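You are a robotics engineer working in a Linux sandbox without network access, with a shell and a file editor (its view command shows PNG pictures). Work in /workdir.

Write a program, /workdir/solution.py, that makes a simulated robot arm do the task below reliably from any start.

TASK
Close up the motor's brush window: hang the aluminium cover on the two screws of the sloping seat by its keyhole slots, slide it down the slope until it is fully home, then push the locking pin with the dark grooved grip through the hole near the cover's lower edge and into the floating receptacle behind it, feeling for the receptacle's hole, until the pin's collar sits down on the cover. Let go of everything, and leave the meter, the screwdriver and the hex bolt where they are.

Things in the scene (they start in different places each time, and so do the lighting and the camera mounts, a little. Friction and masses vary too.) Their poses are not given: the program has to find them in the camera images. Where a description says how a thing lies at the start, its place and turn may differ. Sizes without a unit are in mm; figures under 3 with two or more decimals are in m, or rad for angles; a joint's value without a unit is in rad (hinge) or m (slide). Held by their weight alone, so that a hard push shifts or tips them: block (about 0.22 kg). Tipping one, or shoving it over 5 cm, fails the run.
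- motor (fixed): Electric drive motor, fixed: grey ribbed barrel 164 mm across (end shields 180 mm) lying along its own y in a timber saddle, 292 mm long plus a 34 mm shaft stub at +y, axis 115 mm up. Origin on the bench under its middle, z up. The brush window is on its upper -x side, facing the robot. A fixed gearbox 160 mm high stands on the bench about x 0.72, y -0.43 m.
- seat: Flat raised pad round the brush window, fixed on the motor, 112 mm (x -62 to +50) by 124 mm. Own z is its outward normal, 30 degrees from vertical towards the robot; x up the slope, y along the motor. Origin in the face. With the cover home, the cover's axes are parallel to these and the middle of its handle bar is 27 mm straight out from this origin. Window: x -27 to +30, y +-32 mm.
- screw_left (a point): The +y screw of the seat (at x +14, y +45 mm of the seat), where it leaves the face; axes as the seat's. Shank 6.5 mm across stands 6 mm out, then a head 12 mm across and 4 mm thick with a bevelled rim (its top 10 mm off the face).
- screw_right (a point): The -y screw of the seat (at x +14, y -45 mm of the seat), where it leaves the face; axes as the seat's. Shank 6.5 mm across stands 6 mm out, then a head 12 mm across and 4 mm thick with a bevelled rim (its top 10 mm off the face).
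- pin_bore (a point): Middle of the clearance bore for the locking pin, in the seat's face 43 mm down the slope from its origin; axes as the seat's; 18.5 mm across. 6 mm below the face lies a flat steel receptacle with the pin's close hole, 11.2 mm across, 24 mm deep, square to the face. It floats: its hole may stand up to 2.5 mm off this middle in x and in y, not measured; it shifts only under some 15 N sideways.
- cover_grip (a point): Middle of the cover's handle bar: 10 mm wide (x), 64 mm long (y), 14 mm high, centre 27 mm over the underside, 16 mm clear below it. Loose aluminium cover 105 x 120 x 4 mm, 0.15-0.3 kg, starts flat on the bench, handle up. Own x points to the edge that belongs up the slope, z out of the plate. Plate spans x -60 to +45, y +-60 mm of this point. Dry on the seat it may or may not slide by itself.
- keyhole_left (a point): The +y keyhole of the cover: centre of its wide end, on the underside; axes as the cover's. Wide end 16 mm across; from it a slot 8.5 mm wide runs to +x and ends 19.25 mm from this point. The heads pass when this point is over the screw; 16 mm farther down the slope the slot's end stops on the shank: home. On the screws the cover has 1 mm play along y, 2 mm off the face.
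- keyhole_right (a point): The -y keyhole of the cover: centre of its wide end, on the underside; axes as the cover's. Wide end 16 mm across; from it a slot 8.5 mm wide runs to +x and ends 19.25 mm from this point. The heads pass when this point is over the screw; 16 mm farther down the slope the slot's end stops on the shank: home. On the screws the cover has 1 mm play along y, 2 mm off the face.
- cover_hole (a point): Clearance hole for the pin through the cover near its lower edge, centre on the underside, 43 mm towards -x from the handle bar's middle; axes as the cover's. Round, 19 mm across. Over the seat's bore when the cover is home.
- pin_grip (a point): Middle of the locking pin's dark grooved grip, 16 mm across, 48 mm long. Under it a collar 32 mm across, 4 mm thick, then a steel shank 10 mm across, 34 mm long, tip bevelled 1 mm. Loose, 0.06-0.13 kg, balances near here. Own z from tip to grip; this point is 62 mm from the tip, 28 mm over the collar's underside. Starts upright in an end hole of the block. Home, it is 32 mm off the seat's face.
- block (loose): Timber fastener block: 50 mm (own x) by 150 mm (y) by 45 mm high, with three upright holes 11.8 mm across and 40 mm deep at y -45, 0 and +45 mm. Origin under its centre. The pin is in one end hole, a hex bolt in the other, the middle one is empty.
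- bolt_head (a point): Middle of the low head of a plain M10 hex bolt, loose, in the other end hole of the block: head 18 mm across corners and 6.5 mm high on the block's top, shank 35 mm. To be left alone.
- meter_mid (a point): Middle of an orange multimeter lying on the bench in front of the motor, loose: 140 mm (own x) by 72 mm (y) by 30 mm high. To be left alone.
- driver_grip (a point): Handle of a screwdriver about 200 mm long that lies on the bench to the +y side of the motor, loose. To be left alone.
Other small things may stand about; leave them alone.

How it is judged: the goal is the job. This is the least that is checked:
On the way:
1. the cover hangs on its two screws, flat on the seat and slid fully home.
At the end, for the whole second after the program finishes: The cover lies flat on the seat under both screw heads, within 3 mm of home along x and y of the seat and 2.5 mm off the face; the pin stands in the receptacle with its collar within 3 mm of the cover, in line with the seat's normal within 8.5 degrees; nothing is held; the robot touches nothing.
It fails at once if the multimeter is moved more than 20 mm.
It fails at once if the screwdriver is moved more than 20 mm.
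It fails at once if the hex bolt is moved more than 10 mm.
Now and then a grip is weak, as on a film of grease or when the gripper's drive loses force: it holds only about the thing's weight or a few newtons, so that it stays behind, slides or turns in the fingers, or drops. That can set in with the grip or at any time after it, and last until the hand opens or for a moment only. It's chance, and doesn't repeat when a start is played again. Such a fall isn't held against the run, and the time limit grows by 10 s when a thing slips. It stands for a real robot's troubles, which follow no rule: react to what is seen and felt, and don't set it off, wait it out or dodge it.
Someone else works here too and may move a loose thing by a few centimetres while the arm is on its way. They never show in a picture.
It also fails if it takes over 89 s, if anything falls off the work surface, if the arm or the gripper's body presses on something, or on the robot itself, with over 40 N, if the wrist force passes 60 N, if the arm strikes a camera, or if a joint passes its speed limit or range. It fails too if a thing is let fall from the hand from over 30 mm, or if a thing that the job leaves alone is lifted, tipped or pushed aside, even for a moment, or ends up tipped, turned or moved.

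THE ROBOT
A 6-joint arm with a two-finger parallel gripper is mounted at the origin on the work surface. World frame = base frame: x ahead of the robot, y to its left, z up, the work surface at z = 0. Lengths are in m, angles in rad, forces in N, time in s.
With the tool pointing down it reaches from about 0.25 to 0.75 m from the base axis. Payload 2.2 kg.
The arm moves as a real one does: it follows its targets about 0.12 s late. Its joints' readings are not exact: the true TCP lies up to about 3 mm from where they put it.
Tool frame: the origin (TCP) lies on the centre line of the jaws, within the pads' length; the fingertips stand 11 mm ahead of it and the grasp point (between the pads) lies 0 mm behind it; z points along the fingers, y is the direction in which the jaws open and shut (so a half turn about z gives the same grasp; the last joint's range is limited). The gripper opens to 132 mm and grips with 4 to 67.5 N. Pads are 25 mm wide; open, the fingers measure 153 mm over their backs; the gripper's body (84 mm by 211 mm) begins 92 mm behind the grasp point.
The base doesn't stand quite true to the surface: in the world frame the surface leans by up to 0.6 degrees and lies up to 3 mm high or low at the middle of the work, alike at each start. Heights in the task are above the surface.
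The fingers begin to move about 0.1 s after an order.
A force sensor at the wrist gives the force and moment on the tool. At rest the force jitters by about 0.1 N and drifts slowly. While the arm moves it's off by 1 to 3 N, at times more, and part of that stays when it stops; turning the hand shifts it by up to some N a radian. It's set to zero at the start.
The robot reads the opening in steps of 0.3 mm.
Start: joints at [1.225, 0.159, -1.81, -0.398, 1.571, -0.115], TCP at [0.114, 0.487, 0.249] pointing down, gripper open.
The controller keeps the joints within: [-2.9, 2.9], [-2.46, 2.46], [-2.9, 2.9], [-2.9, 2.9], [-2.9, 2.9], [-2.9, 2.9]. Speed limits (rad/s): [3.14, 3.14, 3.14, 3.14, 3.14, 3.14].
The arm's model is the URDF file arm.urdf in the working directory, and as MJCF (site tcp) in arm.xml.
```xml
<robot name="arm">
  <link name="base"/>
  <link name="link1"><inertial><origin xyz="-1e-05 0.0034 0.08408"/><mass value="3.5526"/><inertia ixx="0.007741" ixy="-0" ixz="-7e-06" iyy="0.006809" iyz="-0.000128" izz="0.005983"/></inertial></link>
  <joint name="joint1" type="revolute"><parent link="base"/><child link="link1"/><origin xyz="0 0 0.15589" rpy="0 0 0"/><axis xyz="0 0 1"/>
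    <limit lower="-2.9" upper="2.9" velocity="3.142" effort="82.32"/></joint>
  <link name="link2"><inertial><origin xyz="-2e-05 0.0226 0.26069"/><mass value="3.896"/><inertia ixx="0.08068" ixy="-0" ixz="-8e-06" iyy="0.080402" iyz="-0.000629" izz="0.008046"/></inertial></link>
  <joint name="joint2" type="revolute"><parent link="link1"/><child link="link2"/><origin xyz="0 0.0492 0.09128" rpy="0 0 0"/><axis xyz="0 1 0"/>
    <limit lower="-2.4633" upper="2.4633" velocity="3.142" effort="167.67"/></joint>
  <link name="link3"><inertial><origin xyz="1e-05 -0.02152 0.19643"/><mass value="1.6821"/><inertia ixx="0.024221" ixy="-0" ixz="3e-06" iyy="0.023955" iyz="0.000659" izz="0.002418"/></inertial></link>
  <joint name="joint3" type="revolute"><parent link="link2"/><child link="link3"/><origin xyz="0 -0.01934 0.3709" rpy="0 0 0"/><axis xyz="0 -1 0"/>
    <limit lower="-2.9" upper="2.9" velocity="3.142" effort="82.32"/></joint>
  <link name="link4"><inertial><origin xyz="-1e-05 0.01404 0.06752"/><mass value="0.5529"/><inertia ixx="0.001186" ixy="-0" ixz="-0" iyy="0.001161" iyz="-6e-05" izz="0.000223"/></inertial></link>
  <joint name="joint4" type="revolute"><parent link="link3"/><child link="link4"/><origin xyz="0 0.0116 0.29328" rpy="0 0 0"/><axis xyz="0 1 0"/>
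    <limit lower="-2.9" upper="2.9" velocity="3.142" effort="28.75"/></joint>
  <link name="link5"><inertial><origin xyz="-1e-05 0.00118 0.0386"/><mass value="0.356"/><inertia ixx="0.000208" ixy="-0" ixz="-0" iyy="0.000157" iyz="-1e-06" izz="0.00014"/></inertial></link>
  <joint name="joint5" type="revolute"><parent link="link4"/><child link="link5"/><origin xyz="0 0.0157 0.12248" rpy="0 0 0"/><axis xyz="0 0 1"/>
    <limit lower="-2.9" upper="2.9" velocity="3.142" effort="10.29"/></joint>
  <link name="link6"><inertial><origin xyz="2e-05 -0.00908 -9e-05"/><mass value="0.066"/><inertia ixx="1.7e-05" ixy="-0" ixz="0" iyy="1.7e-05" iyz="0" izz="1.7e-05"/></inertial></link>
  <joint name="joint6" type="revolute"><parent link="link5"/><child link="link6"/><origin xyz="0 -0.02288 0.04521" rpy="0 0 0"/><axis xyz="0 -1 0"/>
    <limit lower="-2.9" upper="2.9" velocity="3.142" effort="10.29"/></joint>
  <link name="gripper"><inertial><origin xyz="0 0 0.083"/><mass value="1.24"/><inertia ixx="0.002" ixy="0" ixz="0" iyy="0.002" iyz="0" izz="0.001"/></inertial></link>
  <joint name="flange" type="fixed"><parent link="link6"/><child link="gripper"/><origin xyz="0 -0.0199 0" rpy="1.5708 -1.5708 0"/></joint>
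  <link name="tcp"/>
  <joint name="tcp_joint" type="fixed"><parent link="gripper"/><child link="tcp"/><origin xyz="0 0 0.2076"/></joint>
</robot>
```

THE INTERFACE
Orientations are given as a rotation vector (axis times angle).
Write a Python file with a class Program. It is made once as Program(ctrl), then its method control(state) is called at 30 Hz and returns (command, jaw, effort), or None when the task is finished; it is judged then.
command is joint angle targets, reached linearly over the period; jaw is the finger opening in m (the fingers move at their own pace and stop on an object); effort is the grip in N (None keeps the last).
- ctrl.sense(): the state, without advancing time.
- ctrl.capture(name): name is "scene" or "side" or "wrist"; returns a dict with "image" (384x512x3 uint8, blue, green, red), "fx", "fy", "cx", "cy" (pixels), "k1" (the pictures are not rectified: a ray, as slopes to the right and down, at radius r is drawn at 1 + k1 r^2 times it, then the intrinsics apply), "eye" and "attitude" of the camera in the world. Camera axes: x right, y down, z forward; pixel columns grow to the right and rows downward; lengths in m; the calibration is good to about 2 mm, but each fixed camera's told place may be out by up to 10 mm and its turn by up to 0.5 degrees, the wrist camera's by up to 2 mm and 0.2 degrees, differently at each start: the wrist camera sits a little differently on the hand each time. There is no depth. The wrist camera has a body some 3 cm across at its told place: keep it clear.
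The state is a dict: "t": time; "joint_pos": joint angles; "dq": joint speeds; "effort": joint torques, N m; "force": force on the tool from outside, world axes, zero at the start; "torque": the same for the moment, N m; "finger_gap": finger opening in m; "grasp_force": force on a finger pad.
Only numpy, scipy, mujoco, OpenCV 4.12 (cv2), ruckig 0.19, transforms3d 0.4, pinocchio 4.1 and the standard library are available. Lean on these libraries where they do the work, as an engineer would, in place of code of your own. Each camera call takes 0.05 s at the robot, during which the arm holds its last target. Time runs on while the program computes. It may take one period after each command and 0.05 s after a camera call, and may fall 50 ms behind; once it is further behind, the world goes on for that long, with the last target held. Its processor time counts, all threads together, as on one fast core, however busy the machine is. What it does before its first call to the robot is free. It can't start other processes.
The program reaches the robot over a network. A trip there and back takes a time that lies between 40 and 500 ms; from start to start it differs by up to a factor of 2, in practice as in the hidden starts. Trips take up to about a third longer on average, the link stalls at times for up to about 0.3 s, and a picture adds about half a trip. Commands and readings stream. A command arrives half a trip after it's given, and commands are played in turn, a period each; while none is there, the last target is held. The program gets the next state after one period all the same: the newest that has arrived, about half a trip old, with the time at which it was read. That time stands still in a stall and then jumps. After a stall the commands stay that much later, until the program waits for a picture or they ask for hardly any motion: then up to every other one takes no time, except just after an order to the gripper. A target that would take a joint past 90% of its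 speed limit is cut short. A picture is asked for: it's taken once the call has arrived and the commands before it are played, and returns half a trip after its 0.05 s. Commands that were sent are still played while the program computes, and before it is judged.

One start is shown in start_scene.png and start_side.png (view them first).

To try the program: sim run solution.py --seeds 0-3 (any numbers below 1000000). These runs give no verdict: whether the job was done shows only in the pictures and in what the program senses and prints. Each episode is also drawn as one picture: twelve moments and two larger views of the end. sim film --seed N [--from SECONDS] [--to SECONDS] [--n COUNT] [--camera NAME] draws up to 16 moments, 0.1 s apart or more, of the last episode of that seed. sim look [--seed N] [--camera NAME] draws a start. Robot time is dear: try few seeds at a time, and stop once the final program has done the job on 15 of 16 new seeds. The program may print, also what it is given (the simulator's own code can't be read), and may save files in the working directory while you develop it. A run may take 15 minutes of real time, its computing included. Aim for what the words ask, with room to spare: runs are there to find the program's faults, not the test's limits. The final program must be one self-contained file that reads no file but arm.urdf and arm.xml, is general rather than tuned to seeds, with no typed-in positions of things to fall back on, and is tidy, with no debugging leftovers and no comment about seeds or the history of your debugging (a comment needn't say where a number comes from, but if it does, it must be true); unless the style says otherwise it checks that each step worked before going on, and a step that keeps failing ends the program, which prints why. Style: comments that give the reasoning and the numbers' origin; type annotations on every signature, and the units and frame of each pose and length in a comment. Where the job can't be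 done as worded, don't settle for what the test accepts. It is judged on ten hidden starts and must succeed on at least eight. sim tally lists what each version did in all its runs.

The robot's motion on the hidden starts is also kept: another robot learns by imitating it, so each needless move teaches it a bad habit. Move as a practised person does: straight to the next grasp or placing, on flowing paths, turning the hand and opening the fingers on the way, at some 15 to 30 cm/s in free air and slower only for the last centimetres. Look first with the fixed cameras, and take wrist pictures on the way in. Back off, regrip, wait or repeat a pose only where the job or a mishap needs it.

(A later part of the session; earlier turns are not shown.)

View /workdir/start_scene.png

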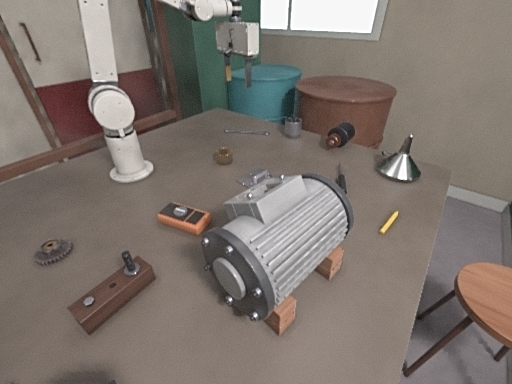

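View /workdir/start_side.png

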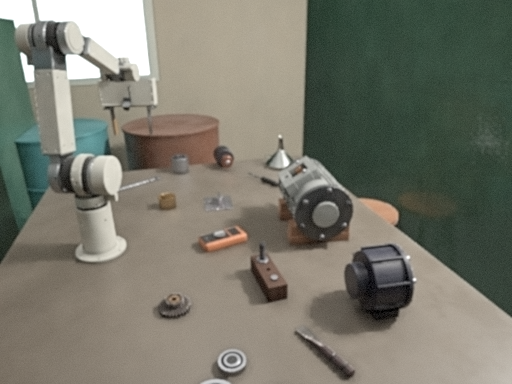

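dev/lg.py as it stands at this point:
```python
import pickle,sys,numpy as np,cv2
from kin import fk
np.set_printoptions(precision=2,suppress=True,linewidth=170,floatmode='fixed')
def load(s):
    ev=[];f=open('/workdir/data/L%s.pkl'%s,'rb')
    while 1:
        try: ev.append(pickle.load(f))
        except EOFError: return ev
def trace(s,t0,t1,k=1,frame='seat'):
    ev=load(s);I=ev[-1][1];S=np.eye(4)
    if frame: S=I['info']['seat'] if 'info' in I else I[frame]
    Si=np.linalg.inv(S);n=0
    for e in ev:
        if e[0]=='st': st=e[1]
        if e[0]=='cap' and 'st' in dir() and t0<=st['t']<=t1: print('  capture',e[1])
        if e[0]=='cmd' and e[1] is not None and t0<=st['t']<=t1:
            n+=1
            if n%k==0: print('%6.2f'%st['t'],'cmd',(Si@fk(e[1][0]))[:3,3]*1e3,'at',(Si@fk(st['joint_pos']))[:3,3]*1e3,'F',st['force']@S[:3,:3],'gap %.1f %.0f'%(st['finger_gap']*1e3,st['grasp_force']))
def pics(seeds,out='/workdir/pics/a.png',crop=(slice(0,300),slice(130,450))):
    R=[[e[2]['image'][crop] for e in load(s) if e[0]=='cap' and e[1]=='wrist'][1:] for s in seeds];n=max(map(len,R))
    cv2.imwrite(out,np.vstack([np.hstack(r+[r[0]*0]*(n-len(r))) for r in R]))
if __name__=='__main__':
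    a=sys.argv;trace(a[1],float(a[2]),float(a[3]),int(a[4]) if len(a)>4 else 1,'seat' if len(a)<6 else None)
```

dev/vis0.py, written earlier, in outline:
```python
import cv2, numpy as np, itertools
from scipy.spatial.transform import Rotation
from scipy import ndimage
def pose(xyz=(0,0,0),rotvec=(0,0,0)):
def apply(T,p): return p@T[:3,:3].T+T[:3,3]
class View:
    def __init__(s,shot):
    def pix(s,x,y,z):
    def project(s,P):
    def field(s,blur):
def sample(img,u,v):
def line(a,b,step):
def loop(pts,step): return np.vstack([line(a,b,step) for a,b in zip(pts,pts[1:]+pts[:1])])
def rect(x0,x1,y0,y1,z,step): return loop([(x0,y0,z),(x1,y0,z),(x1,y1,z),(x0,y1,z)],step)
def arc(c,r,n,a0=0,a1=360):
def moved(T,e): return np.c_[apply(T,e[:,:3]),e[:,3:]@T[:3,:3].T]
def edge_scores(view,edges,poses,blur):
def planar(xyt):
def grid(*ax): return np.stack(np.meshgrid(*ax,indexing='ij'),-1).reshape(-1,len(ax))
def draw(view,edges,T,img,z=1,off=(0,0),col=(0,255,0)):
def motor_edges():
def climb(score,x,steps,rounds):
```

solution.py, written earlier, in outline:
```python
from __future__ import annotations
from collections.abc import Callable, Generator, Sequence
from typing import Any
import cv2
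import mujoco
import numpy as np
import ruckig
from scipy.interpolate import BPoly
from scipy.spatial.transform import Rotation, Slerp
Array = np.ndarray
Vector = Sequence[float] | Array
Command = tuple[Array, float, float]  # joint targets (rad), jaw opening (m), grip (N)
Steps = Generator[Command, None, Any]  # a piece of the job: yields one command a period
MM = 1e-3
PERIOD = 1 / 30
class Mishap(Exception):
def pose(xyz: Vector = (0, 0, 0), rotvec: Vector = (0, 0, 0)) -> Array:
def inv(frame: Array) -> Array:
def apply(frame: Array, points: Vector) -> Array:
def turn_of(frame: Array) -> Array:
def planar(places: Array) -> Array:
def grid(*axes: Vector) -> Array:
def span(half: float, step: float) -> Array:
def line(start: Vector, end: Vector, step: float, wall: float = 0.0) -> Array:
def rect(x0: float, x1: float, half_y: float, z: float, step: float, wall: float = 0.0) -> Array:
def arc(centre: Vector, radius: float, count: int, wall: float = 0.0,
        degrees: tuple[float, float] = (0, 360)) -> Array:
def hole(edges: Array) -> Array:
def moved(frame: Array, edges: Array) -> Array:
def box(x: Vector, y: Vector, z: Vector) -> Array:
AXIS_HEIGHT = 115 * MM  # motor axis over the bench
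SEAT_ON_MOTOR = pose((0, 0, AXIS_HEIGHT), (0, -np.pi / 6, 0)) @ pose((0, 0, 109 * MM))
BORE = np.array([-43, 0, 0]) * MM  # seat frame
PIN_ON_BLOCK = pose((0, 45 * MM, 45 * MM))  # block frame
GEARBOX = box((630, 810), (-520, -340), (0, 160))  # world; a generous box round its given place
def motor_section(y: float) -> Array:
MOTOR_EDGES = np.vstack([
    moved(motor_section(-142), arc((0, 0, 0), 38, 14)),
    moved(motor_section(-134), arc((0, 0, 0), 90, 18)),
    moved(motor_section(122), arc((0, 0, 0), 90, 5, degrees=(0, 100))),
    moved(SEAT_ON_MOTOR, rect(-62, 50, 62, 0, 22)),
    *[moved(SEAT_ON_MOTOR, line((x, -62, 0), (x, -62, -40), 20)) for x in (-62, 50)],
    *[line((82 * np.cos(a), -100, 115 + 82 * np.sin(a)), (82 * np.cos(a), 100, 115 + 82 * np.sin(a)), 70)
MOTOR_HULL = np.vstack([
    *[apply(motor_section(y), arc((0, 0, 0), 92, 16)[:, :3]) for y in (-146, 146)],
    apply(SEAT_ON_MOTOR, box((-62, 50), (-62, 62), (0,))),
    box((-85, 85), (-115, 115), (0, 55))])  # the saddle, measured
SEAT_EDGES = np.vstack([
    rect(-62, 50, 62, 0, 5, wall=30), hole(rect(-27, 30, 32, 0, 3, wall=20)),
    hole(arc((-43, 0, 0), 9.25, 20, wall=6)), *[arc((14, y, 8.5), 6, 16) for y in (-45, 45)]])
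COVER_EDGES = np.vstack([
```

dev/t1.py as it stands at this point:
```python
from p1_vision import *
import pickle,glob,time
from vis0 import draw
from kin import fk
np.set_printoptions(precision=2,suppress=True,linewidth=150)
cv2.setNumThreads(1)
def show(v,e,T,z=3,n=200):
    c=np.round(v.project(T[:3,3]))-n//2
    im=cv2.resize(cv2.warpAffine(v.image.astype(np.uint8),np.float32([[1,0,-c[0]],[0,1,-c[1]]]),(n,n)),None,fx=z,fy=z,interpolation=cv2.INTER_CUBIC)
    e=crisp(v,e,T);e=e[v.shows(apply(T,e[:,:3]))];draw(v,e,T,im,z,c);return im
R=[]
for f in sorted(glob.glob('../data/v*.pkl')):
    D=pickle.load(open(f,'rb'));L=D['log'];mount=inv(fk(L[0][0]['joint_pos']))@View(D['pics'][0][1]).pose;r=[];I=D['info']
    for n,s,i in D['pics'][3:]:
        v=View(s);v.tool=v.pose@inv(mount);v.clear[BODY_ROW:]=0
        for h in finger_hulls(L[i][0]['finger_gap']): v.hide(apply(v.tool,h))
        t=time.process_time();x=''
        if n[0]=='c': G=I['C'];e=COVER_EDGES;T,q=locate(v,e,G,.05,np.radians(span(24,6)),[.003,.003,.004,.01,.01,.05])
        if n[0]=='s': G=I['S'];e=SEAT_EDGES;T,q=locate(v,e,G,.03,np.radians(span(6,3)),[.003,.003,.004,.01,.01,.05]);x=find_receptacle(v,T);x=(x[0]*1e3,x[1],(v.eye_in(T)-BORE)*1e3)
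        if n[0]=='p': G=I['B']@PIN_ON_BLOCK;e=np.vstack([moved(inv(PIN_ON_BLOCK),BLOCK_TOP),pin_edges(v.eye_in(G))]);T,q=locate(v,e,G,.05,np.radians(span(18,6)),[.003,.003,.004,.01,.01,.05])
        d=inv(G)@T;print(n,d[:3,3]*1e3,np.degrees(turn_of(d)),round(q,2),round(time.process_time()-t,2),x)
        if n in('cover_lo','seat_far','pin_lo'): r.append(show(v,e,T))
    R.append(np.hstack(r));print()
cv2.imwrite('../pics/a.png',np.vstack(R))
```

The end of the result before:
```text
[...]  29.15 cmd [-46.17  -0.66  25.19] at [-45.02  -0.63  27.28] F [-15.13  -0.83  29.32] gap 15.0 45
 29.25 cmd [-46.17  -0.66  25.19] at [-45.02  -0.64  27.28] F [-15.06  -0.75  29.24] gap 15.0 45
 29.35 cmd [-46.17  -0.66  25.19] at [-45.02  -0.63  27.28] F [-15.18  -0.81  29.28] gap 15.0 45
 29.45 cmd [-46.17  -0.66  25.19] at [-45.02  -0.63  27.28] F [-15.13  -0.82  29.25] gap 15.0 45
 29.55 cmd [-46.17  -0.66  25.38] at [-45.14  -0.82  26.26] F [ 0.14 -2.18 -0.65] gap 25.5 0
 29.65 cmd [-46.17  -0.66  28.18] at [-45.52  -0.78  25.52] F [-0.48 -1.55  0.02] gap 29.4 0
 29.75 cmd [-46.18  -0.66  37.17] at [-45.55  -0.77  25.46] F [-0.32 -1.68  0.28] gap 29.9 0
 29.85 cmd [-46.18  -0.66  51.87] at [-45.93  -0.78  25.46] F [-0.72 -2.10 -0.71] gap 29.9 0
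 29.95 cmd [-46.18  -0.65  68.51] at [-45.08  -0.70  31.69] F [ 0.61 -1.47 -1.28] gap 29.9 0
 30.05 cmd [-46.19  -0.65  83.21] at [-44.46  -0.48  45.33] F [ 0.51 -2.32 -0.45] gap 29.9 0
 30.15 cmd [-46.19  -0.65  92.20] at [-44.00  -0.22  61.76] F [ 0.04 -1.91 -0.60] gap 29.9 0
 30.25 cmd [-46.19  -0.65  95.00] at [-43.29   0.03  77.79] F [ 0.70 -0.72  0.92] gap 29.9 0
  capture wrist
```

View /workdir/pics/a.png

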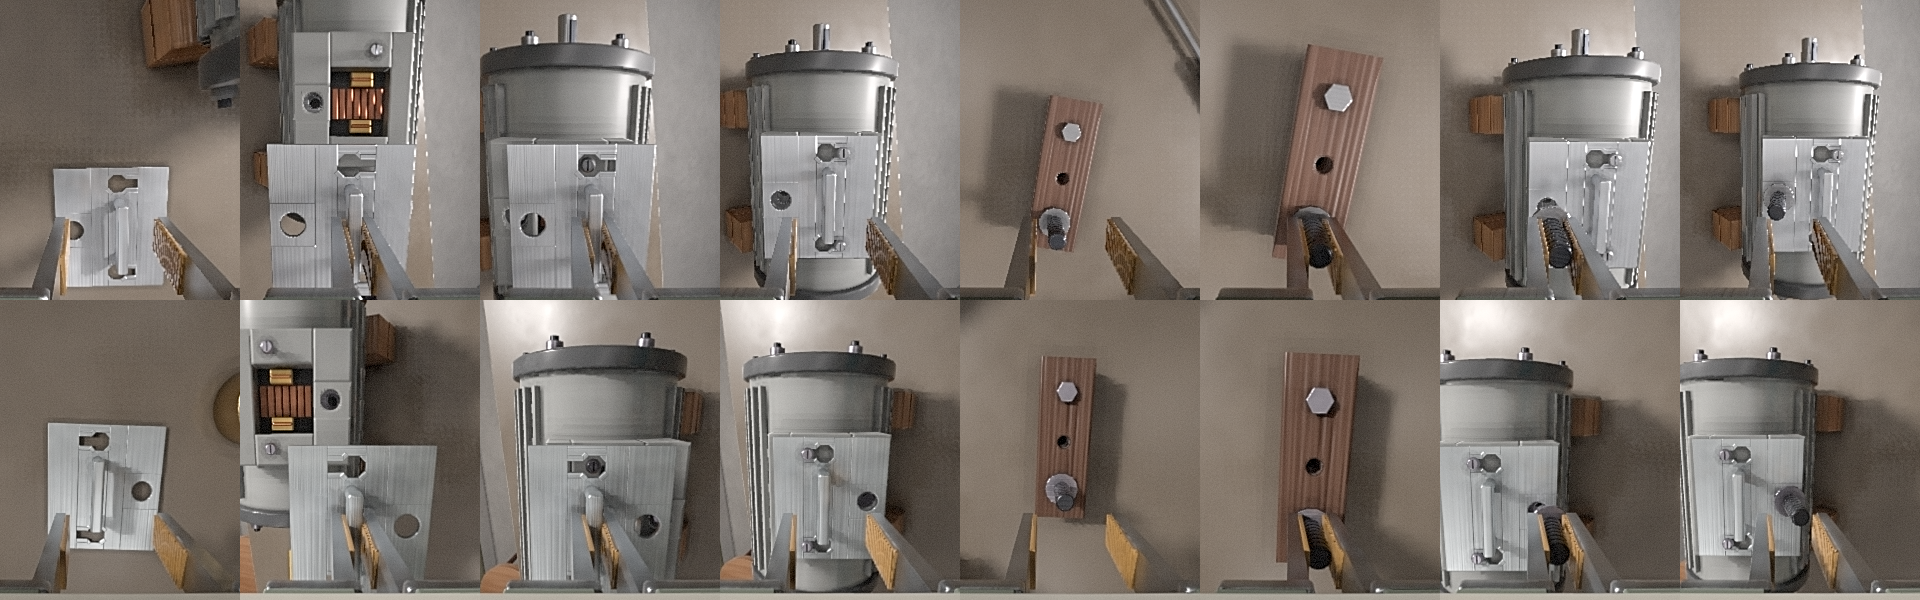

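```bash
cd /workdir/dev; python3 -c "
from lg import *
R=[]
for s in (2,5):
    P=[e[2]['image'] for e in load(s) if e[0]=='cap' and e[1]=='wrist']
    R.append(np.hstack([cv2.resize(P[i][180:300,240:360],None,fx=5,fy=5,interpolation=cv2.INTER_CUBIC) for i in (6,7,8)]))
cv2.imwrite('../pics/a.png',np.vstack(R))
trace(2,3.2,4.6,4,None);trace(2,27,30,6)"
```

View /workdir/pics/a.png

```text
  3.32 cmd [ 414.49 -106.49  158.46] at [379.20 -40.84 172.91] F [ 1.02 -1.40 -0.06] gap 60.1 0
  3.45 cmd [ 430.88 -138.84  149.71] at [395.88 -73.26 165.90] F [-0.25  1.07  0.43] gap 60.1 0
  3.58 cmd [ 447.13 -170.92  139.76] at [ 412.52 -105.60  158.20] F [ 0.67 -0.11  0.83] gap 60.1 0
  3.72 cmd [ 463.12 -202.49  127.93] at [ 429.09 -137.81  149.62] F [-0.06 -1.31  0.86] gap 60.1 0
  3.85 cmd [ 478.22 -232.29  113.09] at [ 445.55 -169.77  139.81] F [-0.83 -0.17  2.30] gap 60.1 0
  3.98 cmd [ 488.81 -253.20   95.81] at [ 461.78 -201.25  128.09] F [ 1.48  1.26 -0.13] gap 60.1 0
  4.12 cmd [ 491.81 -259.12   83.05] at [ 476.80 -230.45  113.43] F [-0.47 -1.66  1.10] gap 60.1 0
  4.25 cmd [ 492.00 -259.50   80.02] at [ 486.57 -250.21   96.40] F [ 1.23 -1.02 -0.05] gap 60.1 0
  capture wrist
  4.60 cmd [ 492.03 -260.03   79.69] at [ 491.49 -258.50   80.71] F [ 0.20 -0.07  0.47] gap 60.1 0
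 27.18 cmd [-41.91   1.32  44.92] at [-41.87   1.09  46.94] F [-0.61 -0.22 -0.66] gap 15.0 45
 27.38 cmd [-41.91   1.32  43.32] at [-41.88   1.11  45.34] F [-1.07 -0.00 -0.53] gap 15.0 45
 27.58 cmd [-41.91   1.32  41.72] at [-41.89   1.13  43.74] F [-0.65 -0.51 -0.78] gap 15.0 45
 27.78 cmd [-41.91   1.32  40.12] at [-41.53   1.16  42.44] F [-1.00 -0.35  3.56] gap 15.0 45
 27.98 cmd [-41.91   1.32  39.85] at [-40.39   1.18  41.84] F [-2.59 -0.56 11.15] gap 15.0 45
 28.18 cmd [-41.91   1.32  39.85] at [-40.88   0.94  40.39] F [ 0.11 -3.98  0.31] gap 15.0 45
 28.38 cmd [-41.91   1.32  39.85] at [-41.00   0.93  40.19] F [ 0.42 -4.10  0.15] gap 15.0 45
 28.58 cmd [-41.91   1.32  39.85] at [-41.00   0.93  40.19] F [ 0.52 -4.19  0.20] gap 15.0 45
 28.78 cmd [-41.91   1.32  39.85] at [-41.36   1.45  39.98] F [0.17 1.02 0.23] gap 17.0 0
 28.98 cmd [-41.91   1.32  45.01] at [-41.66   1.65  39.77] F [0.35 0.13 0.53] gap 29.7 0
 29.18 cmd [-41.92   1.31  72.05] at [-42.95   1.62  39.61] F [ 0.07 -0.36 -0.39] gap 29.9 0
 29.38 cmd [-41.93   1.31 101.67] at [-41.35   1.37  61.02] F [ 0.99 -0.59 -0.50] gap 29.9 0
 29.58 cmd [-41.93   1.30 109.82] at [-40.14   0.97  93.21] F [ 0.50 -0.75  0.47] gap 29.9 0
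  capture wrist
```

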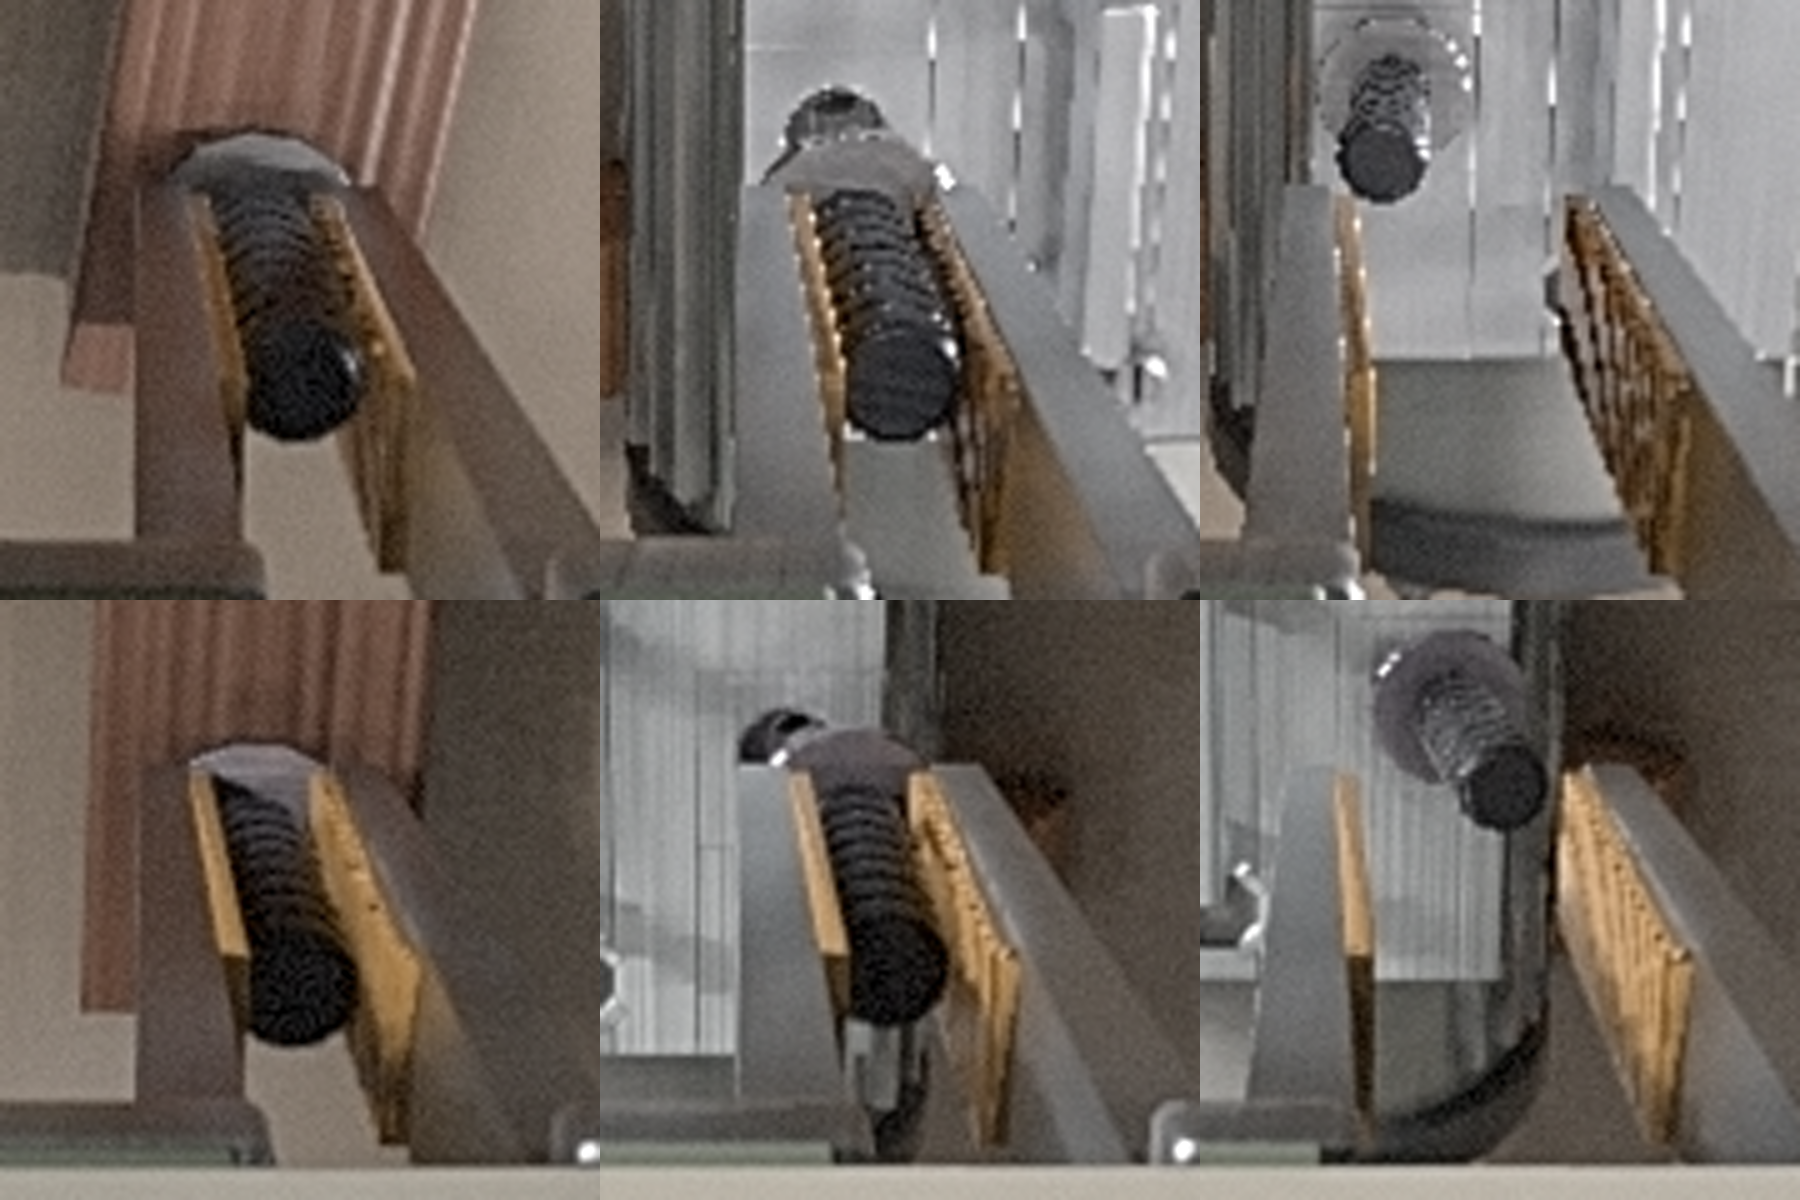

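```bash
cd /workdir/dev; python3 -c "
from lg import *
trace(5,19.4,22.0,2,None);print();trace(2,12.5,14.5,5);trace(2,16.5,18,6)
for s in (2,5): print(load(s)[-1][1]['info'])"
```

```text
 19.44 cmd [ 478.26 -200.45  180.07] at [ 490.71 -172.42  235.66] F [ 0.59 -2.28  1.98] gap 50.1 0
 19.51 cmd [ 476.40 -203.89  164.88] at [ 485.84 -181.46  221.83] F [ 0.31 -1.80 -0.98] gap 50.1 0
 19.57 cmd [ 475.47 -205.62  152.23] at [ 481.64 -189.28  206.94] F [ 1.47 -2.04 -0.31] gap 50.1 0
 19.64 cmd [ 475.11 -206.29  143.24] at [ 478.97 -195.94  192.22] F [ 1.05 -0.32 -0.78] gap 50.1 0
 19.71 cmd [ 475.03 -206.44  138.01] at [ 477.56 -201.02  177.73] F [ 0.69 -0.79 -0.75] gap 50.1 0
 19.77 cmd [ 475.01 -206.49  135.65] at [ 475.81 -203.63  163.56] F [ 2.44 -1.31 -1.49] gap 50.1 0
 19.84 cmd [ 475.00 -206.50  135.02] at [ 474.52 -204.69  152.11] F [ 0.98 -1.56 -1.04] gap 50.1 0
  capture wrist
 19.91 cmd [ 475.00 -206.52  134.98] at [ 473.97 -205.13  144.49] F [ 1.76 -1.67 -1.29] gap 50.1 0
 20.14 cmd [ 475.08 -206.98  134.58] at [ 475.05 -206.38  136.97] F [ 0.80 -1.62 -0.13] gap 50.1 0
 20.21 cmd [ 475.37 -208.67  132.99] at [ 475.16 -206.51  136.58] F [ 0.92 -1.58  0.12] gap 50.1 0
 20.27 cmd [ 475.92 -211.87  129.25] at [ 475.20 -206.59  136.20] F [ 0.82 -1.49  0.02] gap 50.1 0
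 20.34 cmd [ 476.51 -215.31  123.24] at [ 475.33 -206.70  135.61] F [ 1.07 -1.58  0.30] gap 50.1 0
 20.41 cmd [ 476.87 -217.41  115.73] at [ 475.43 -207.70  134.13] F [ 1.10 -1.19  0.09] gap 50.1 0
 20.48 cmd [ 476.93 -217.80  107.83] at [ 475.62 -209.98  130.97] F [ 0.46 -0.49  1.07] gap 50.1 0
 20.54 cmd [ 476.93 -217.80   99.92] at [ 476.25 -213.29  126.01] F [ 0.97 -1.22  0.81] gap 50.1 0
 20.61 cmd [ 476.93 -217.80   92.01] at [ 477.39 -216.55  119.80] F [ 1.65 -1.14  0.23] gap 50.1 0
 20.68 cmd [ 476.93 -217.80   84.10] at [ 477.62 -218.04  112.10] F [ 0.59 -3.41 -0.28] gap 50.1 0
 20.74 cmd [ 476.93 -217.80   76.56] at [ 477.35 -218.32  103.88] F [ 0.95 -2.95 -1.06] gap 50.1 0
 20.81 cmd [ 476.93 -217.80   70.46] at [ 477.20 -218.32   95.81] F [-0.49 -1.86 -0.62] gap 50.1 0
 20.88 cmd [ 476.93 -217.80   66.85] at [ 477.18 -218.32   87.90] F [ 1.57 -2.52  0.20] gap 50.1 0
 20.94 cmd [ 476.93 -217.80   65.51] at [ 477.10 -218.27   80.19] F [ 1.65 -2.06  0.95] gap 50.1 0
 21.01 cmd [ 476.93 -217.80   65.32] at [ 476.86 -218.13   73.27] F [ 1.48 -1.99  0.19] gap 50.1 0
 21.07 cmd [ 476.93 -217.80   65.32] at [ 476.55 -217.94   68.20] F [ 1.02 -2.23 -0.39] gap 50.1 0
 21.14 cmd [ 476.93 -217.80   65.32] at [ 476.44 -217.88   65.62] F [ 1.25 -2.05 -0.06] gap 50.1 0
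 21.21 cmd [ 476.93 -217.80   65.32] at [ 476.65 -218.00   65.05] F [ 1.15 -2.00  0.15] gap 50.1 0
 21.27 cmd [ 476.93 -217.80   65.32] at [ 476.94 -218.17   65.26] F [ 1.26 -1.89  0.72] gap 43.9 0
 21.34 cmd [ 476.93 -217.80   65.32] at [ 477.00 -218.21   65.31] F [ 1.31 -1.75  0.38] gap 28.1 0
 21.41 cmd [ 476.93 -217.80   65.32] at [ 477.01 -218.22   65.31] F [ 1.37 -1.96  0.34] gap 15.0 45
  capture wrist
 21.48 cmd [ 476.93 -217.80   65.34] at [ 477.01 -218.21   65.31] F [ 1.22 -1.75  0.32] gap 15.0 45
 21.71 cmd [ 476.93 -217.80   65.97] at [ 476.96 -218.19   65.30] F [ 1.42 -1.82  1.95] gap 15.0 45
 21.77 cmd [ 476.93 -217.80   68.35] at [ 476.96 -218.19   65.30] F [ 1.29 -1.84  2.21] gap 15.0 45
 21.84 cmd [ 476.93 -217.80   73.63] at [ 476.96 -218.19   65.30] F [ 1.35 -1.72  2.14] gap 15.0 45
 21.91 cmd [ 476.93 -217.80   82.71] at [ 476.96 -218.19   65.30] F [ 1.39 -1.82  2.11] gap 15.0 45
 21.98 cmd [ 476.93 -217.80   95.65] at [ 476.51 -217.93   65.31] F [ 1.31 -2.23 -0.68] gap 15.0 45

 12.65 cmd [16.28  0.07 21.83] at [18.05  0.28 23.42] F [-3.20 -0.47  8.86] gap 9.8 45
 12.82 cmd [16.28  0.07 21.83] at [18.05  0.28 23.42] F [-3.19 -0.48  8.90] gap 9.8 45
 12.98 cmd [16.28  0.07 21.83] at [18.05  0.28 23.42] F [-3.25 -0.49  8.77] gap 9.8 45
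 13.15 cmd [16.28  0.07 22.36] at [18.05  0.28 23.42] F [-3.11 -0.40  8.85] gap 9.8 45
 13.32 cmd [16.28  0.07 23.03] at [18.05  0.28 23.42] F [-3.14 -0.44  8.88] gap 9.8 45
 13.48 cmd [16.28  0.07 23.30] at [18.05  0.28 23.42] F [-3.16 -0.54  8.96] gap 9.8 45
 13.65 cmd [16.28  0.07 23.30] at [18.05  0.28 23.42] F [-3.16 -0.43  8.93] gap 9.8 45
 13.82 cmd [16.28  0.07 23.30] at [18.05  0.28 23.42] F [-3.05 -0.51  8.95] gap 9.8 45
 13.98 cmd [15.48  0.07 23.30] at [18.05  0.28 23.42] F [-3.20 -0.48  8.81] gap 9.8 45
 14.15 cmd [14.14  0.07 23.30] at [18.05  0.28 23.42] F [-3.18 -0.44  8.85] gap 9.8 45
 14.32 cmd [12.81  0.07 23.30] at [18.21  0.31 23.52] F [-2.70  0.71  7.31] gap 9.8 45
 14.48 cmd [11.48  0.07 23.30] at [17.87  0.22 23.65] F [ 0.47 -0.72  6.68] gap 9.8 45
 16.68 cmd [-3.72  0.07 23.30] at [ 0.50 -0.13 23.30] F [2.30 0.26 7.68] gap 9.8 45
 16.88 cmd [-3.72  0.07 23.30] at [ 0.50 -0.13 23.30] F [2.59 0.27 7.55] gap 9.8 45
 17.08 cmd [-3.72  0.07 23.30] at [ 0.50 -0.13 23.30] F [2.55 0.43 7.54] gap 9.8 45
 17.28 cmd [-3.72  0.07 23.30] at [ 0.50 -0.13 23.30] F [2.54 0.24 7.51] gap 9.8 45
 17.48 cmd [-3.72  0.10 24.78] at [-2.17 -0.29 22.10] F [-0.25 -0.42 -0.63] gap 41.8 0
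 17.68 cmd [-3.73  0.47 43.48] at [-3.20 -0.33 23.23] F [-0.18 -0.39 -0.32] gap 49.8 0
 17.88 cmd [-3.74  1.04 71.80] at [-4.10 -0.70 35.76] F [-0.24 -0.24 -0.69] gap 50.1 0
{'seat': array([[ 0.85,  0.20, -0.49,  0.63],
       [-0.17,  0.98,  0.10, -0.06],
       [ 0.50, -0.00,  0.87,  0.21],
       [ 0.00,  0.00,  0.00,  1.00]]), 'held': array([[-0.00,  1.00, -0.02,  0.00],
       [ 1.00,  0.00,  0.00, -0.00],
       [ 0.00, -0.02, -1.00,  0.02],
       [ 0.00,  0.00,  0.00,  1.00]]), 'pin': array([[ 0.00,  1.00,  0.00, -0.00],
       [ 1.00, -0.00,  0.00,  0.00],
       [ 0.00,  0.00, -1.00,  0.02],
       [ 0.00,  0.00,  0.00,  1.00]]), 'B': array([[ 0.85,  0.20, -0.49,  0.59],
       [-0.17,  0.98,  0.10, -0.05],
       [ 0.50, -0.00,  0.87,  0.19],
       [ 0.00,  0.00,  0.00,  1.00]])}
{'seat': array([[ 0.86,  0.10, -0.50,  0.66],
       [-0.09,  0.99,  0.05, -0.02],
       [ 0.50,  0.00,  0.86,  0.21],
       [ 0.00,  0.00,  0.00,  1.00]]), 'held': array([[-0.00, -1.00, -0.01, -0.00],
       [-1.00,  0.00, -0.00, -0.00],
       [ 0.00,  0.01, -1.00,  0.02],
       [ 0.00,  0.00,  0.00,  1.00]]), 'pin': array([[-0.00, -1.00,  0.00, -0.00],
       [-1.00,  0.00, -0.00,  0.00],
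       [ 0.00, -0.00, -1.00,  0.02],
       [ 0.00,  0.00,  0.00,  1.00]]), 'B': array([[ 0.86,  0.10, -0.50,  0.62],
       [-0.09,  0.99,  0.05, -0.02],
       [ 0.50,  0.00,  0.86,  0.19],
       [ 0.00,  0.00,  0.00,  1.00]])}
```

```bash
cd /workdir/dev; cat > ds.py <<'E'
import sys;sys.path.insert(0,'/workdir')
from solution import *
import solution as S_
import pickle,glob,time
from vis0 import draw
from lg import load,fk
cv2.setNumThreads(1)
def show(v,e,T,z=3,n=200,c=None):
    c=np.round(v.project(T[:3,3] if c is None else apply(T,c)))-n//2
    im=cv2.resize(cv2.warpAffine(v.image.astype(np.uint8),np.float32([[1,0,-c[0]],[0,1,-c[1]]]),(n,n)),None,fx=z,fy=z,interpolation=cv2.INTER_CUBIC)
    e=crisp(v,e,T);e=e[v.shows(apply(T,e[:,:3]))];draw(v,e,T,im,z,c);return im
def sheet(ims,w,out='/workdir/pics/a.png'):
    ims=list(ims);ims+=[ims[0]*0]*(-len(ims)%w);cv2.imwrite(out,np.vstack([np.hstack(ims[i:i+w]) for i in range(0,len(ims),w)]))
def mk(s,mount,gap):
    v=View(s);v.tool=v.pose@inv(mount);v.clear[BODY_ROW:]=0
    for h in finger_hulls(gap): v.hide(apply(v.tool,h))
    return v
def survey():
  for f in sorted(glob.glob('../data/v*.pkl')):
    D=pickle.load(open(f,'rb'));L=D['log'];mount=inv(fk(L[0][0]['joint_pos']))@View(D['pics'][0][1]).pose
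    yield D['info'],{n:mk(s,mount,L[i][0]['finger_gap']) for n,s,i in D['pics'][3:]}
def run(s):
    ev=load(s);V=[];F={}
    for e in ev:
        if e[0] in('st','sense'): st=e[1]
        if e[0]=='cap':
            if e[1]!='wrist': F[e[1]]=View(e[2])
            elif not V: mount=inv(fk(st['joint_pos']))@View(e[2]).pose;V.append(None)
            else: V.append(mk(e[2],mount,st['finger_gap']))
    M,_=spot_motor(F['scene'])
    for v in F.values(): v.hide(apply(M,MOTOR_HULL));v.hide(GEARBOX)
    return dict(M=M,S=M@SEAT_ON_MOTOR,C=spot_cover(F['side'])[0],B=max(map(spot_block,F.values()),key=lambda a:a[1])[0]),V[1:],ev[-1][1]
E
cat > t2.py <<'E'
from ds import *
C=[]
for I,V in survey():
    z=locate(V['cover_lo'],COVER_EDGES,I['C'],.05,np.radians(span(24,6)),[.003,.003,.004,.01,.01,.05])[0][2,3]
    C+=[(I,V['pin_hi'],z),(I,V['pin_lo'],z)]
for s in(2,5):
    I,V,_=run(s);z=locate(V[0],COVER_EDGES,I['C'],.05,np.radians(span(24,6)),[.003,.003,.004,.01,.01,.05])[0][2,3];C+=[(I,V[4],z)]
ims=[]
for I,v,z in C:
    G=I['B']@PIN_ON_BLOCK
    e=np.vstack([moved(inv(PIN_ON_BLOCK),np.vstack([rect(-25,25,75,45,4),arc((0,0,45),5.9,16)])),pin_edges(v.eye_in(G))])
    T,q=locate(v,e,G,.05,np.radians(span(18,6)),[.003,.003,.004,.01,.01,.05])
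    e0=np.vstack([moved(inv(PIN_ON_BLOCK),BLOCK_TOP),pin_edges(v.eye_in(G))])
    T0,q0=locate(v,e0,G,.05,np.radians(span(18,6)),[.003,.003,.004,.01,.01,.05])
    print(round(z*1e3,1),T[:3,3]*1e3-[0,0,45],round(q,2),T0[:3,3]*1e3-[0,0,45],round(q0,2));ims.append(show(v,e,T,c=(0,-.04,0),n=190))
sheet(ims,4)
E
OPENBLAS_NUM_THREADS=1 python3 t2.py
```

View /workdir/pics/a.png

```text
3.0 [460.26 230.09  -0.34] 0.82 [459.97 230.27  -0.19] 0.83
3.0 [460.43 230.50   0.26] 0.77 [460.23 230.62   0.39] 0.94
1.6 [ 383.76 -301.44   -0.76] 0.83 [ 383.53 -300.91   -2.85] 0.91
1.6 [ 384.08 -301.43   -1.18] 0.7 [ 383.70 -300.82   -3.29] 0.77
1.8 [440.45 338.28   0.96] 0.83 [440.53 337.79  -0.37] 0.81
1.8 [440.51 338.69   1.12] 0.8 [440.76 337.91  -3.84] 0.76
1.9 [466.81 231.13  -5.60] 0.68 [466.79 231.23  -4.47] 0.56
0.0 [ 477.04 -217.80   -0.93] 0.58 [ 476.93 -217.80   -0.68] 0.68
```

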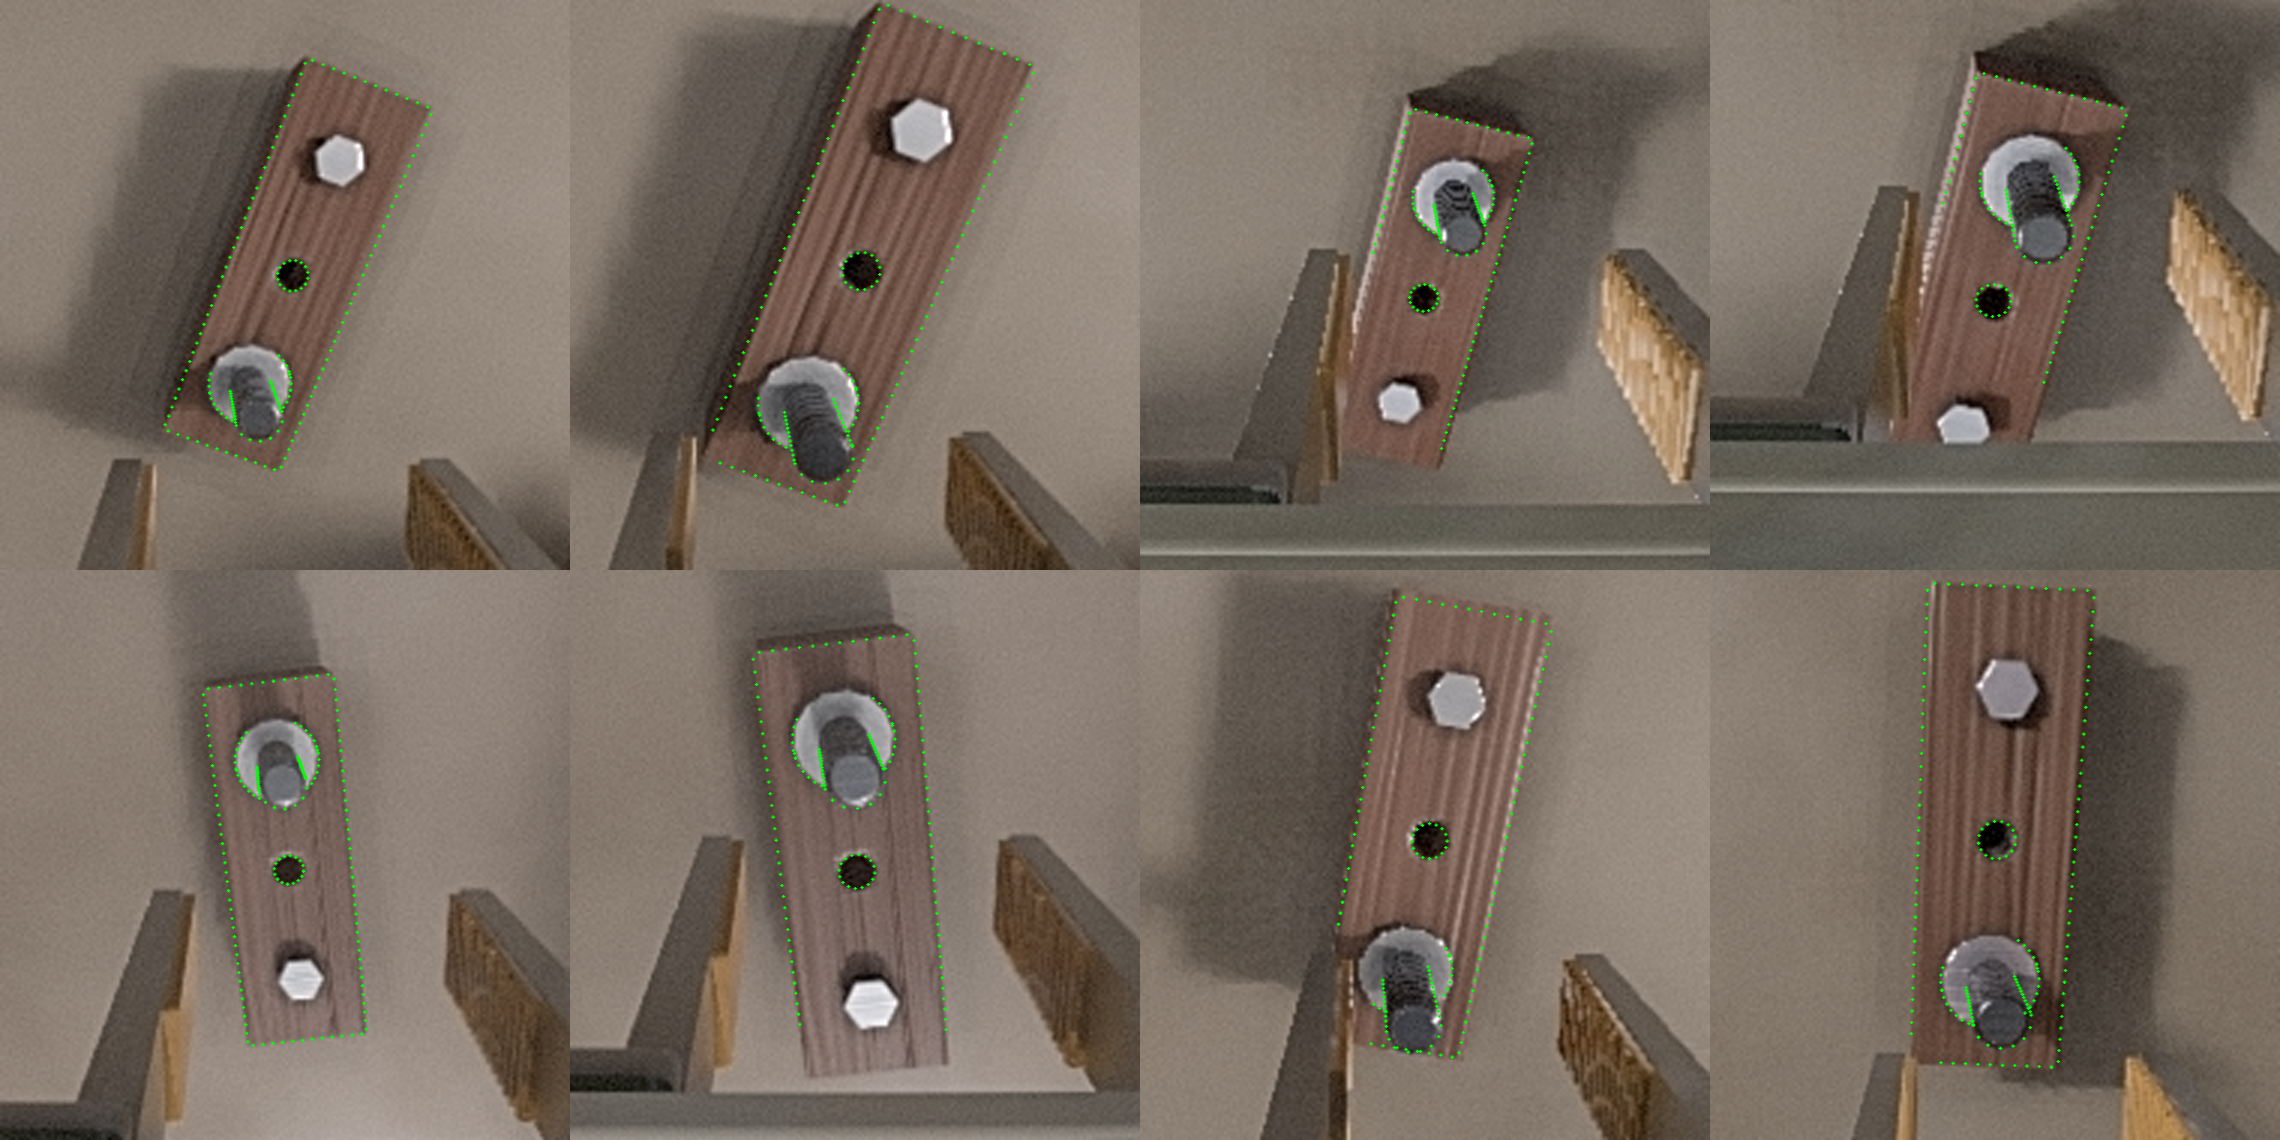

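```bash
cd /workdir/dev; python3 -c "
from lg import *
trace(5,21.9,23.0,1,None);trace(2,22.9,24.2,2,None)"
```

```text
 21.91 cmd [ 476.93 -217.80   82.71] at [ 476.96 -218.19   65.30] F [ 1.39 -1.82  2.11] gap 15.0 45
 21.94 cmd [ 476.93 -217.80   88.73] at [ 476.96 -218.18   65.30] F [ 1.80 -1.97  1.84] gap 15.0 45
 21.98 cmd [ 476.93 -217.80   95.65] at [ 476.51 -217.93   65.31] F [ 1.31 -2.23 -0.68] gap 15.0 45
 22.01 cmd [ 476.93 -217.80  103.32] at [ 475.50 -217.32   65.68] F [ 1.63 -2.77 -1.62] gap 15.0 45
 22.04 cmd [ 476.97 -217.69  111.60] at [ 474.29 -216.62   66.89] F [ 1.46 -2.52 -1.79] gap 15.0 45
 22.07 cmd [ 477.08 -217.36  120.33] at [ 473.11 -215.90   69.15] F [ 1.47 -1.63 -2.78] gap 15.0 45
 22.11 cmd [ 477.30 -216.72  129.34] at [ 472.40 -215.48   72.69] F [ 1.43 -0.58 -2.81] gap 15.0 45
 22.14 cmd [ 477.63 -215.74  138.46] at [ 472.18 -215.34   77.48] F [ 1.31 -1.19 -3.04] gap 15.0 45
 22.18 cmd [ 478.08 -214.41  147.54] at [ 472.25 -215.38   83.37] F [ 1.46 -1.44 -1.64] gap 15.0 45
 22.21 cmd [ 478.65 -212.73  156.50] at [ 472.44 -215.49   90.17] F [ 2.78 -1.24 -1.17] gap 15.0 45
 22.24 cmd [ 479.36 -210.69  165.33] at [ 472.70 -215.65   97.77] F [ 1.89 -1.47 -0.70] gap 15.0 45
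 22.27 cmd [ 480.19 -208.28  174.01] at [ 473.01 -215.84  106.01] F [ 0.89 -0.69 -0.34] gap 15.0 45
 22.31 cmd [ 481.16 -205.51  182.50] at [ 473.34 -216.03  114.76] F [ 0.87 -1.38 -1.92] gap 15.0 45
 22.34 cmd [ 482.26 -202.36  190.77] at [ 473.64 -216.20  123.81] F [-0.11 -0.92 -0.54] gap 15.0 45
 22.38 cmd [ 483.52 -198.83  198.80] at [ 473.97 -216.13  133.00] F [ 0.25 -1.42  0.42] gap 15.0 45
 22.41 cmd [ 484.90 -194.94  206.58] at [ 474.44 -215.50  142.16] F [ 1.87 -1.93  0.76] gap 15.0 45
 22.44 cmd [ 486.43 -190.71  214.09] at [ 475.02 -214.36  151.22] F [ 0.45 -2.56 -0.40] gap 15.0 45
 22.48 cmd [ 488.09 -186.15  221.32] at [ 475.70 -212.76  160.11] F [-0.15 -1.80 -0.14] gap 15.0 45
 22.51 cmd [ 489.90 -181.24  228.22] at [ 476.50 -210.72  168.80] F [-0.43 -4.31 -0.45] gap 15.0 45
 22.54 cmd [ 491.84 -176.01  234.79] at [ 477.57 -208.12  177.33] F [ 1.15 -3.96 -1.42] gap 15.0 45
 22.57 cmd [ 493.92 -170.49  241.03] at [ 479.21 -205.34  186.10] F [ 1.19 -3.29 -0.39] gap 15.0 45
 22.61 cmd [ 496.12 -164.71  246.93] at [ 481.39 -202.40  195.14] F [ 0.12 -2.57 -0.50] gap 15.0 45
 22.64 cmd [ 498.46 -158.63  252.43] at [ 483.49 -198.97  203.88] F [ 1.09 -2.68  1.90] gap 15.0 45
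 22.68 cmd [ 500.93 -152.31  257.58] at [ 484.99 -194.77  211.56] F [ 0.26 -1.75 -0.42] gap 15.0 45
 22.71 cmd [ 503.52 -145.78  262.38] at [ 486.58 -190.18  218.73] F [ 0.46 -1.07  0.20] gap 15.0 45
 22.74 cmd [ 506.25 -139.02  266.75] at [ 488.35 -185.29  225.56] F [ 1.32 -1.28 -0.33] gap 15.0 45
 22.77 cmd [ 509.10 -132.07  270.76] at [ 490.29 -180.10  232.06] F [ 0.69 -1.99 -0.20] gap 15.0 45
 22.81 cmd [ 512.08 -124.95  274.37] at [ 492.38 -174.62  238.24] F [ 0.80 -1.66 -0.44] gap 15.0 45
 22.84 cmd [ 515.19 -117.66  277.56] at [ 494.63 -168.88  244.11] F [-0.42 -2.63 -0.46] gap 15.0 45
 22.88 cmd [ 518.42 -110.24  280.37] at [ 497.03 -162.88  249.65] F [-0.92 -2.08 -0.93] gap 15.0 45
 22.91 cmd [ 521.81 -102.68  282.71] at [ 499.57 -156.65  254.84] F [-1.17 -1.08  0.19] gap 15.0 45
 22.94 cmd [525.32 -95.03 284.65] at [ 502.24 -150.19  259.66] F [-0.73 -0.81 -1.48] gap 15.0 45
 22.98 cmd [528.99 -87.28 286.08] at [ 505.04 -143.51  264.09] F [ 0.15 -1.21 -1.62] gap 15.0 45
 22.96 cmd [467.06 229.75 126.16] at [462.22 229.55  65.33] F [-1.44  0.44 -4.23] gap 15.0 45
 23.02 cmd [467.63 226.70 144.38] at [462.07 229.49  74.64] F [-0.92 -1.22 -1.55] gap 15.0 45
 23.09 cmd [468.56 221.85 162.12] at [462.55 229.67  88.00] F [-0.07  0.21 -2.39] gap 15.0 45
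 23.16 cmd [469.85 215.21 179.07] at [463.27 229.48 104.27] F [ 0.60  0.04 -0.78] gap 15.0 45
 23.23 cmd [471.50 206.82 195.01] at [464.33 228.12 122.28] F [ 1.72 -0.39 -1.01] gap 15.0 45
 23.29 cmd [473.51 196.85 209.75] at [465.50 225.21 140.66] F [-1.13  0.18 -0.60] gap 15.0 45
 23.36 cmd [475.84 185.54 223.21] at [466.75 220.53 158.47] F [ 0.73  1.51 -0.23] gap 15.0 45
 23.43 cmd [478.47 173.06 235.34] at [468.23 214.13 175.40] F [-0.18  0.14 -1.03] gap 15.0 45
 23.49 cmd [481.39 159.60 246.09] at [471.47 206.20 192.67] F [-0.19  0.39 -0.87] gap 15.0 45
 23.56 cmd [484.56 145.35 255.54] at [475.36 196.67 209.38] F [2.31 0.31 0.46] gap 15.0 45
 23.62 cmd [487.97 130.47 263.74] at [476.82 185.00 222.08] F [ 0.68  0.75 -0.45] gap 15.0 45
 23.69 cmd [491.63 115.03 270.69] at [479.05 172.34 233.53] F [0.65 0.21 0.42] gap 15.0 45
 23.76 cmd [495.55  99.15 276.46] at [482.06 158.86 244.16] F [ 1.07  1.21 -0.24] gap 15.0 45
 23.82 cmd [499.72  82.90 281.08] at [485.35 144.61 253.58] F [ 0.37 -1.12  0.66] gap 15.0 45
 23.89 cmd [504.20  66.30 284.48] at [488.87 129.72 261.70] F [ 0.03  0.62 -0.40] gap 15.0 45
 23.96 cmd [509.01  49.46 286.67] at [492.62 114.29 268.56] F [-1.37 -1.36 -0.78] gap 15.0 45
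 24.02 cmd [514.23  32.44 287.49] at [496.62  98.42 274.22] F [-0.78 -1.10 -1.46] gap 15.0 45
 24.09 cmd [519.93  15.39 286.77] at [500.89  82.19 278.72] F [-0.12  0.26 -0.90] gap 15.0 45
 24.16 cmd [526.22  -1.44 284.21] at [505.39  65.64 282.15] F [ 0.20 -0.03 -2.29] gap 15.0 45
```

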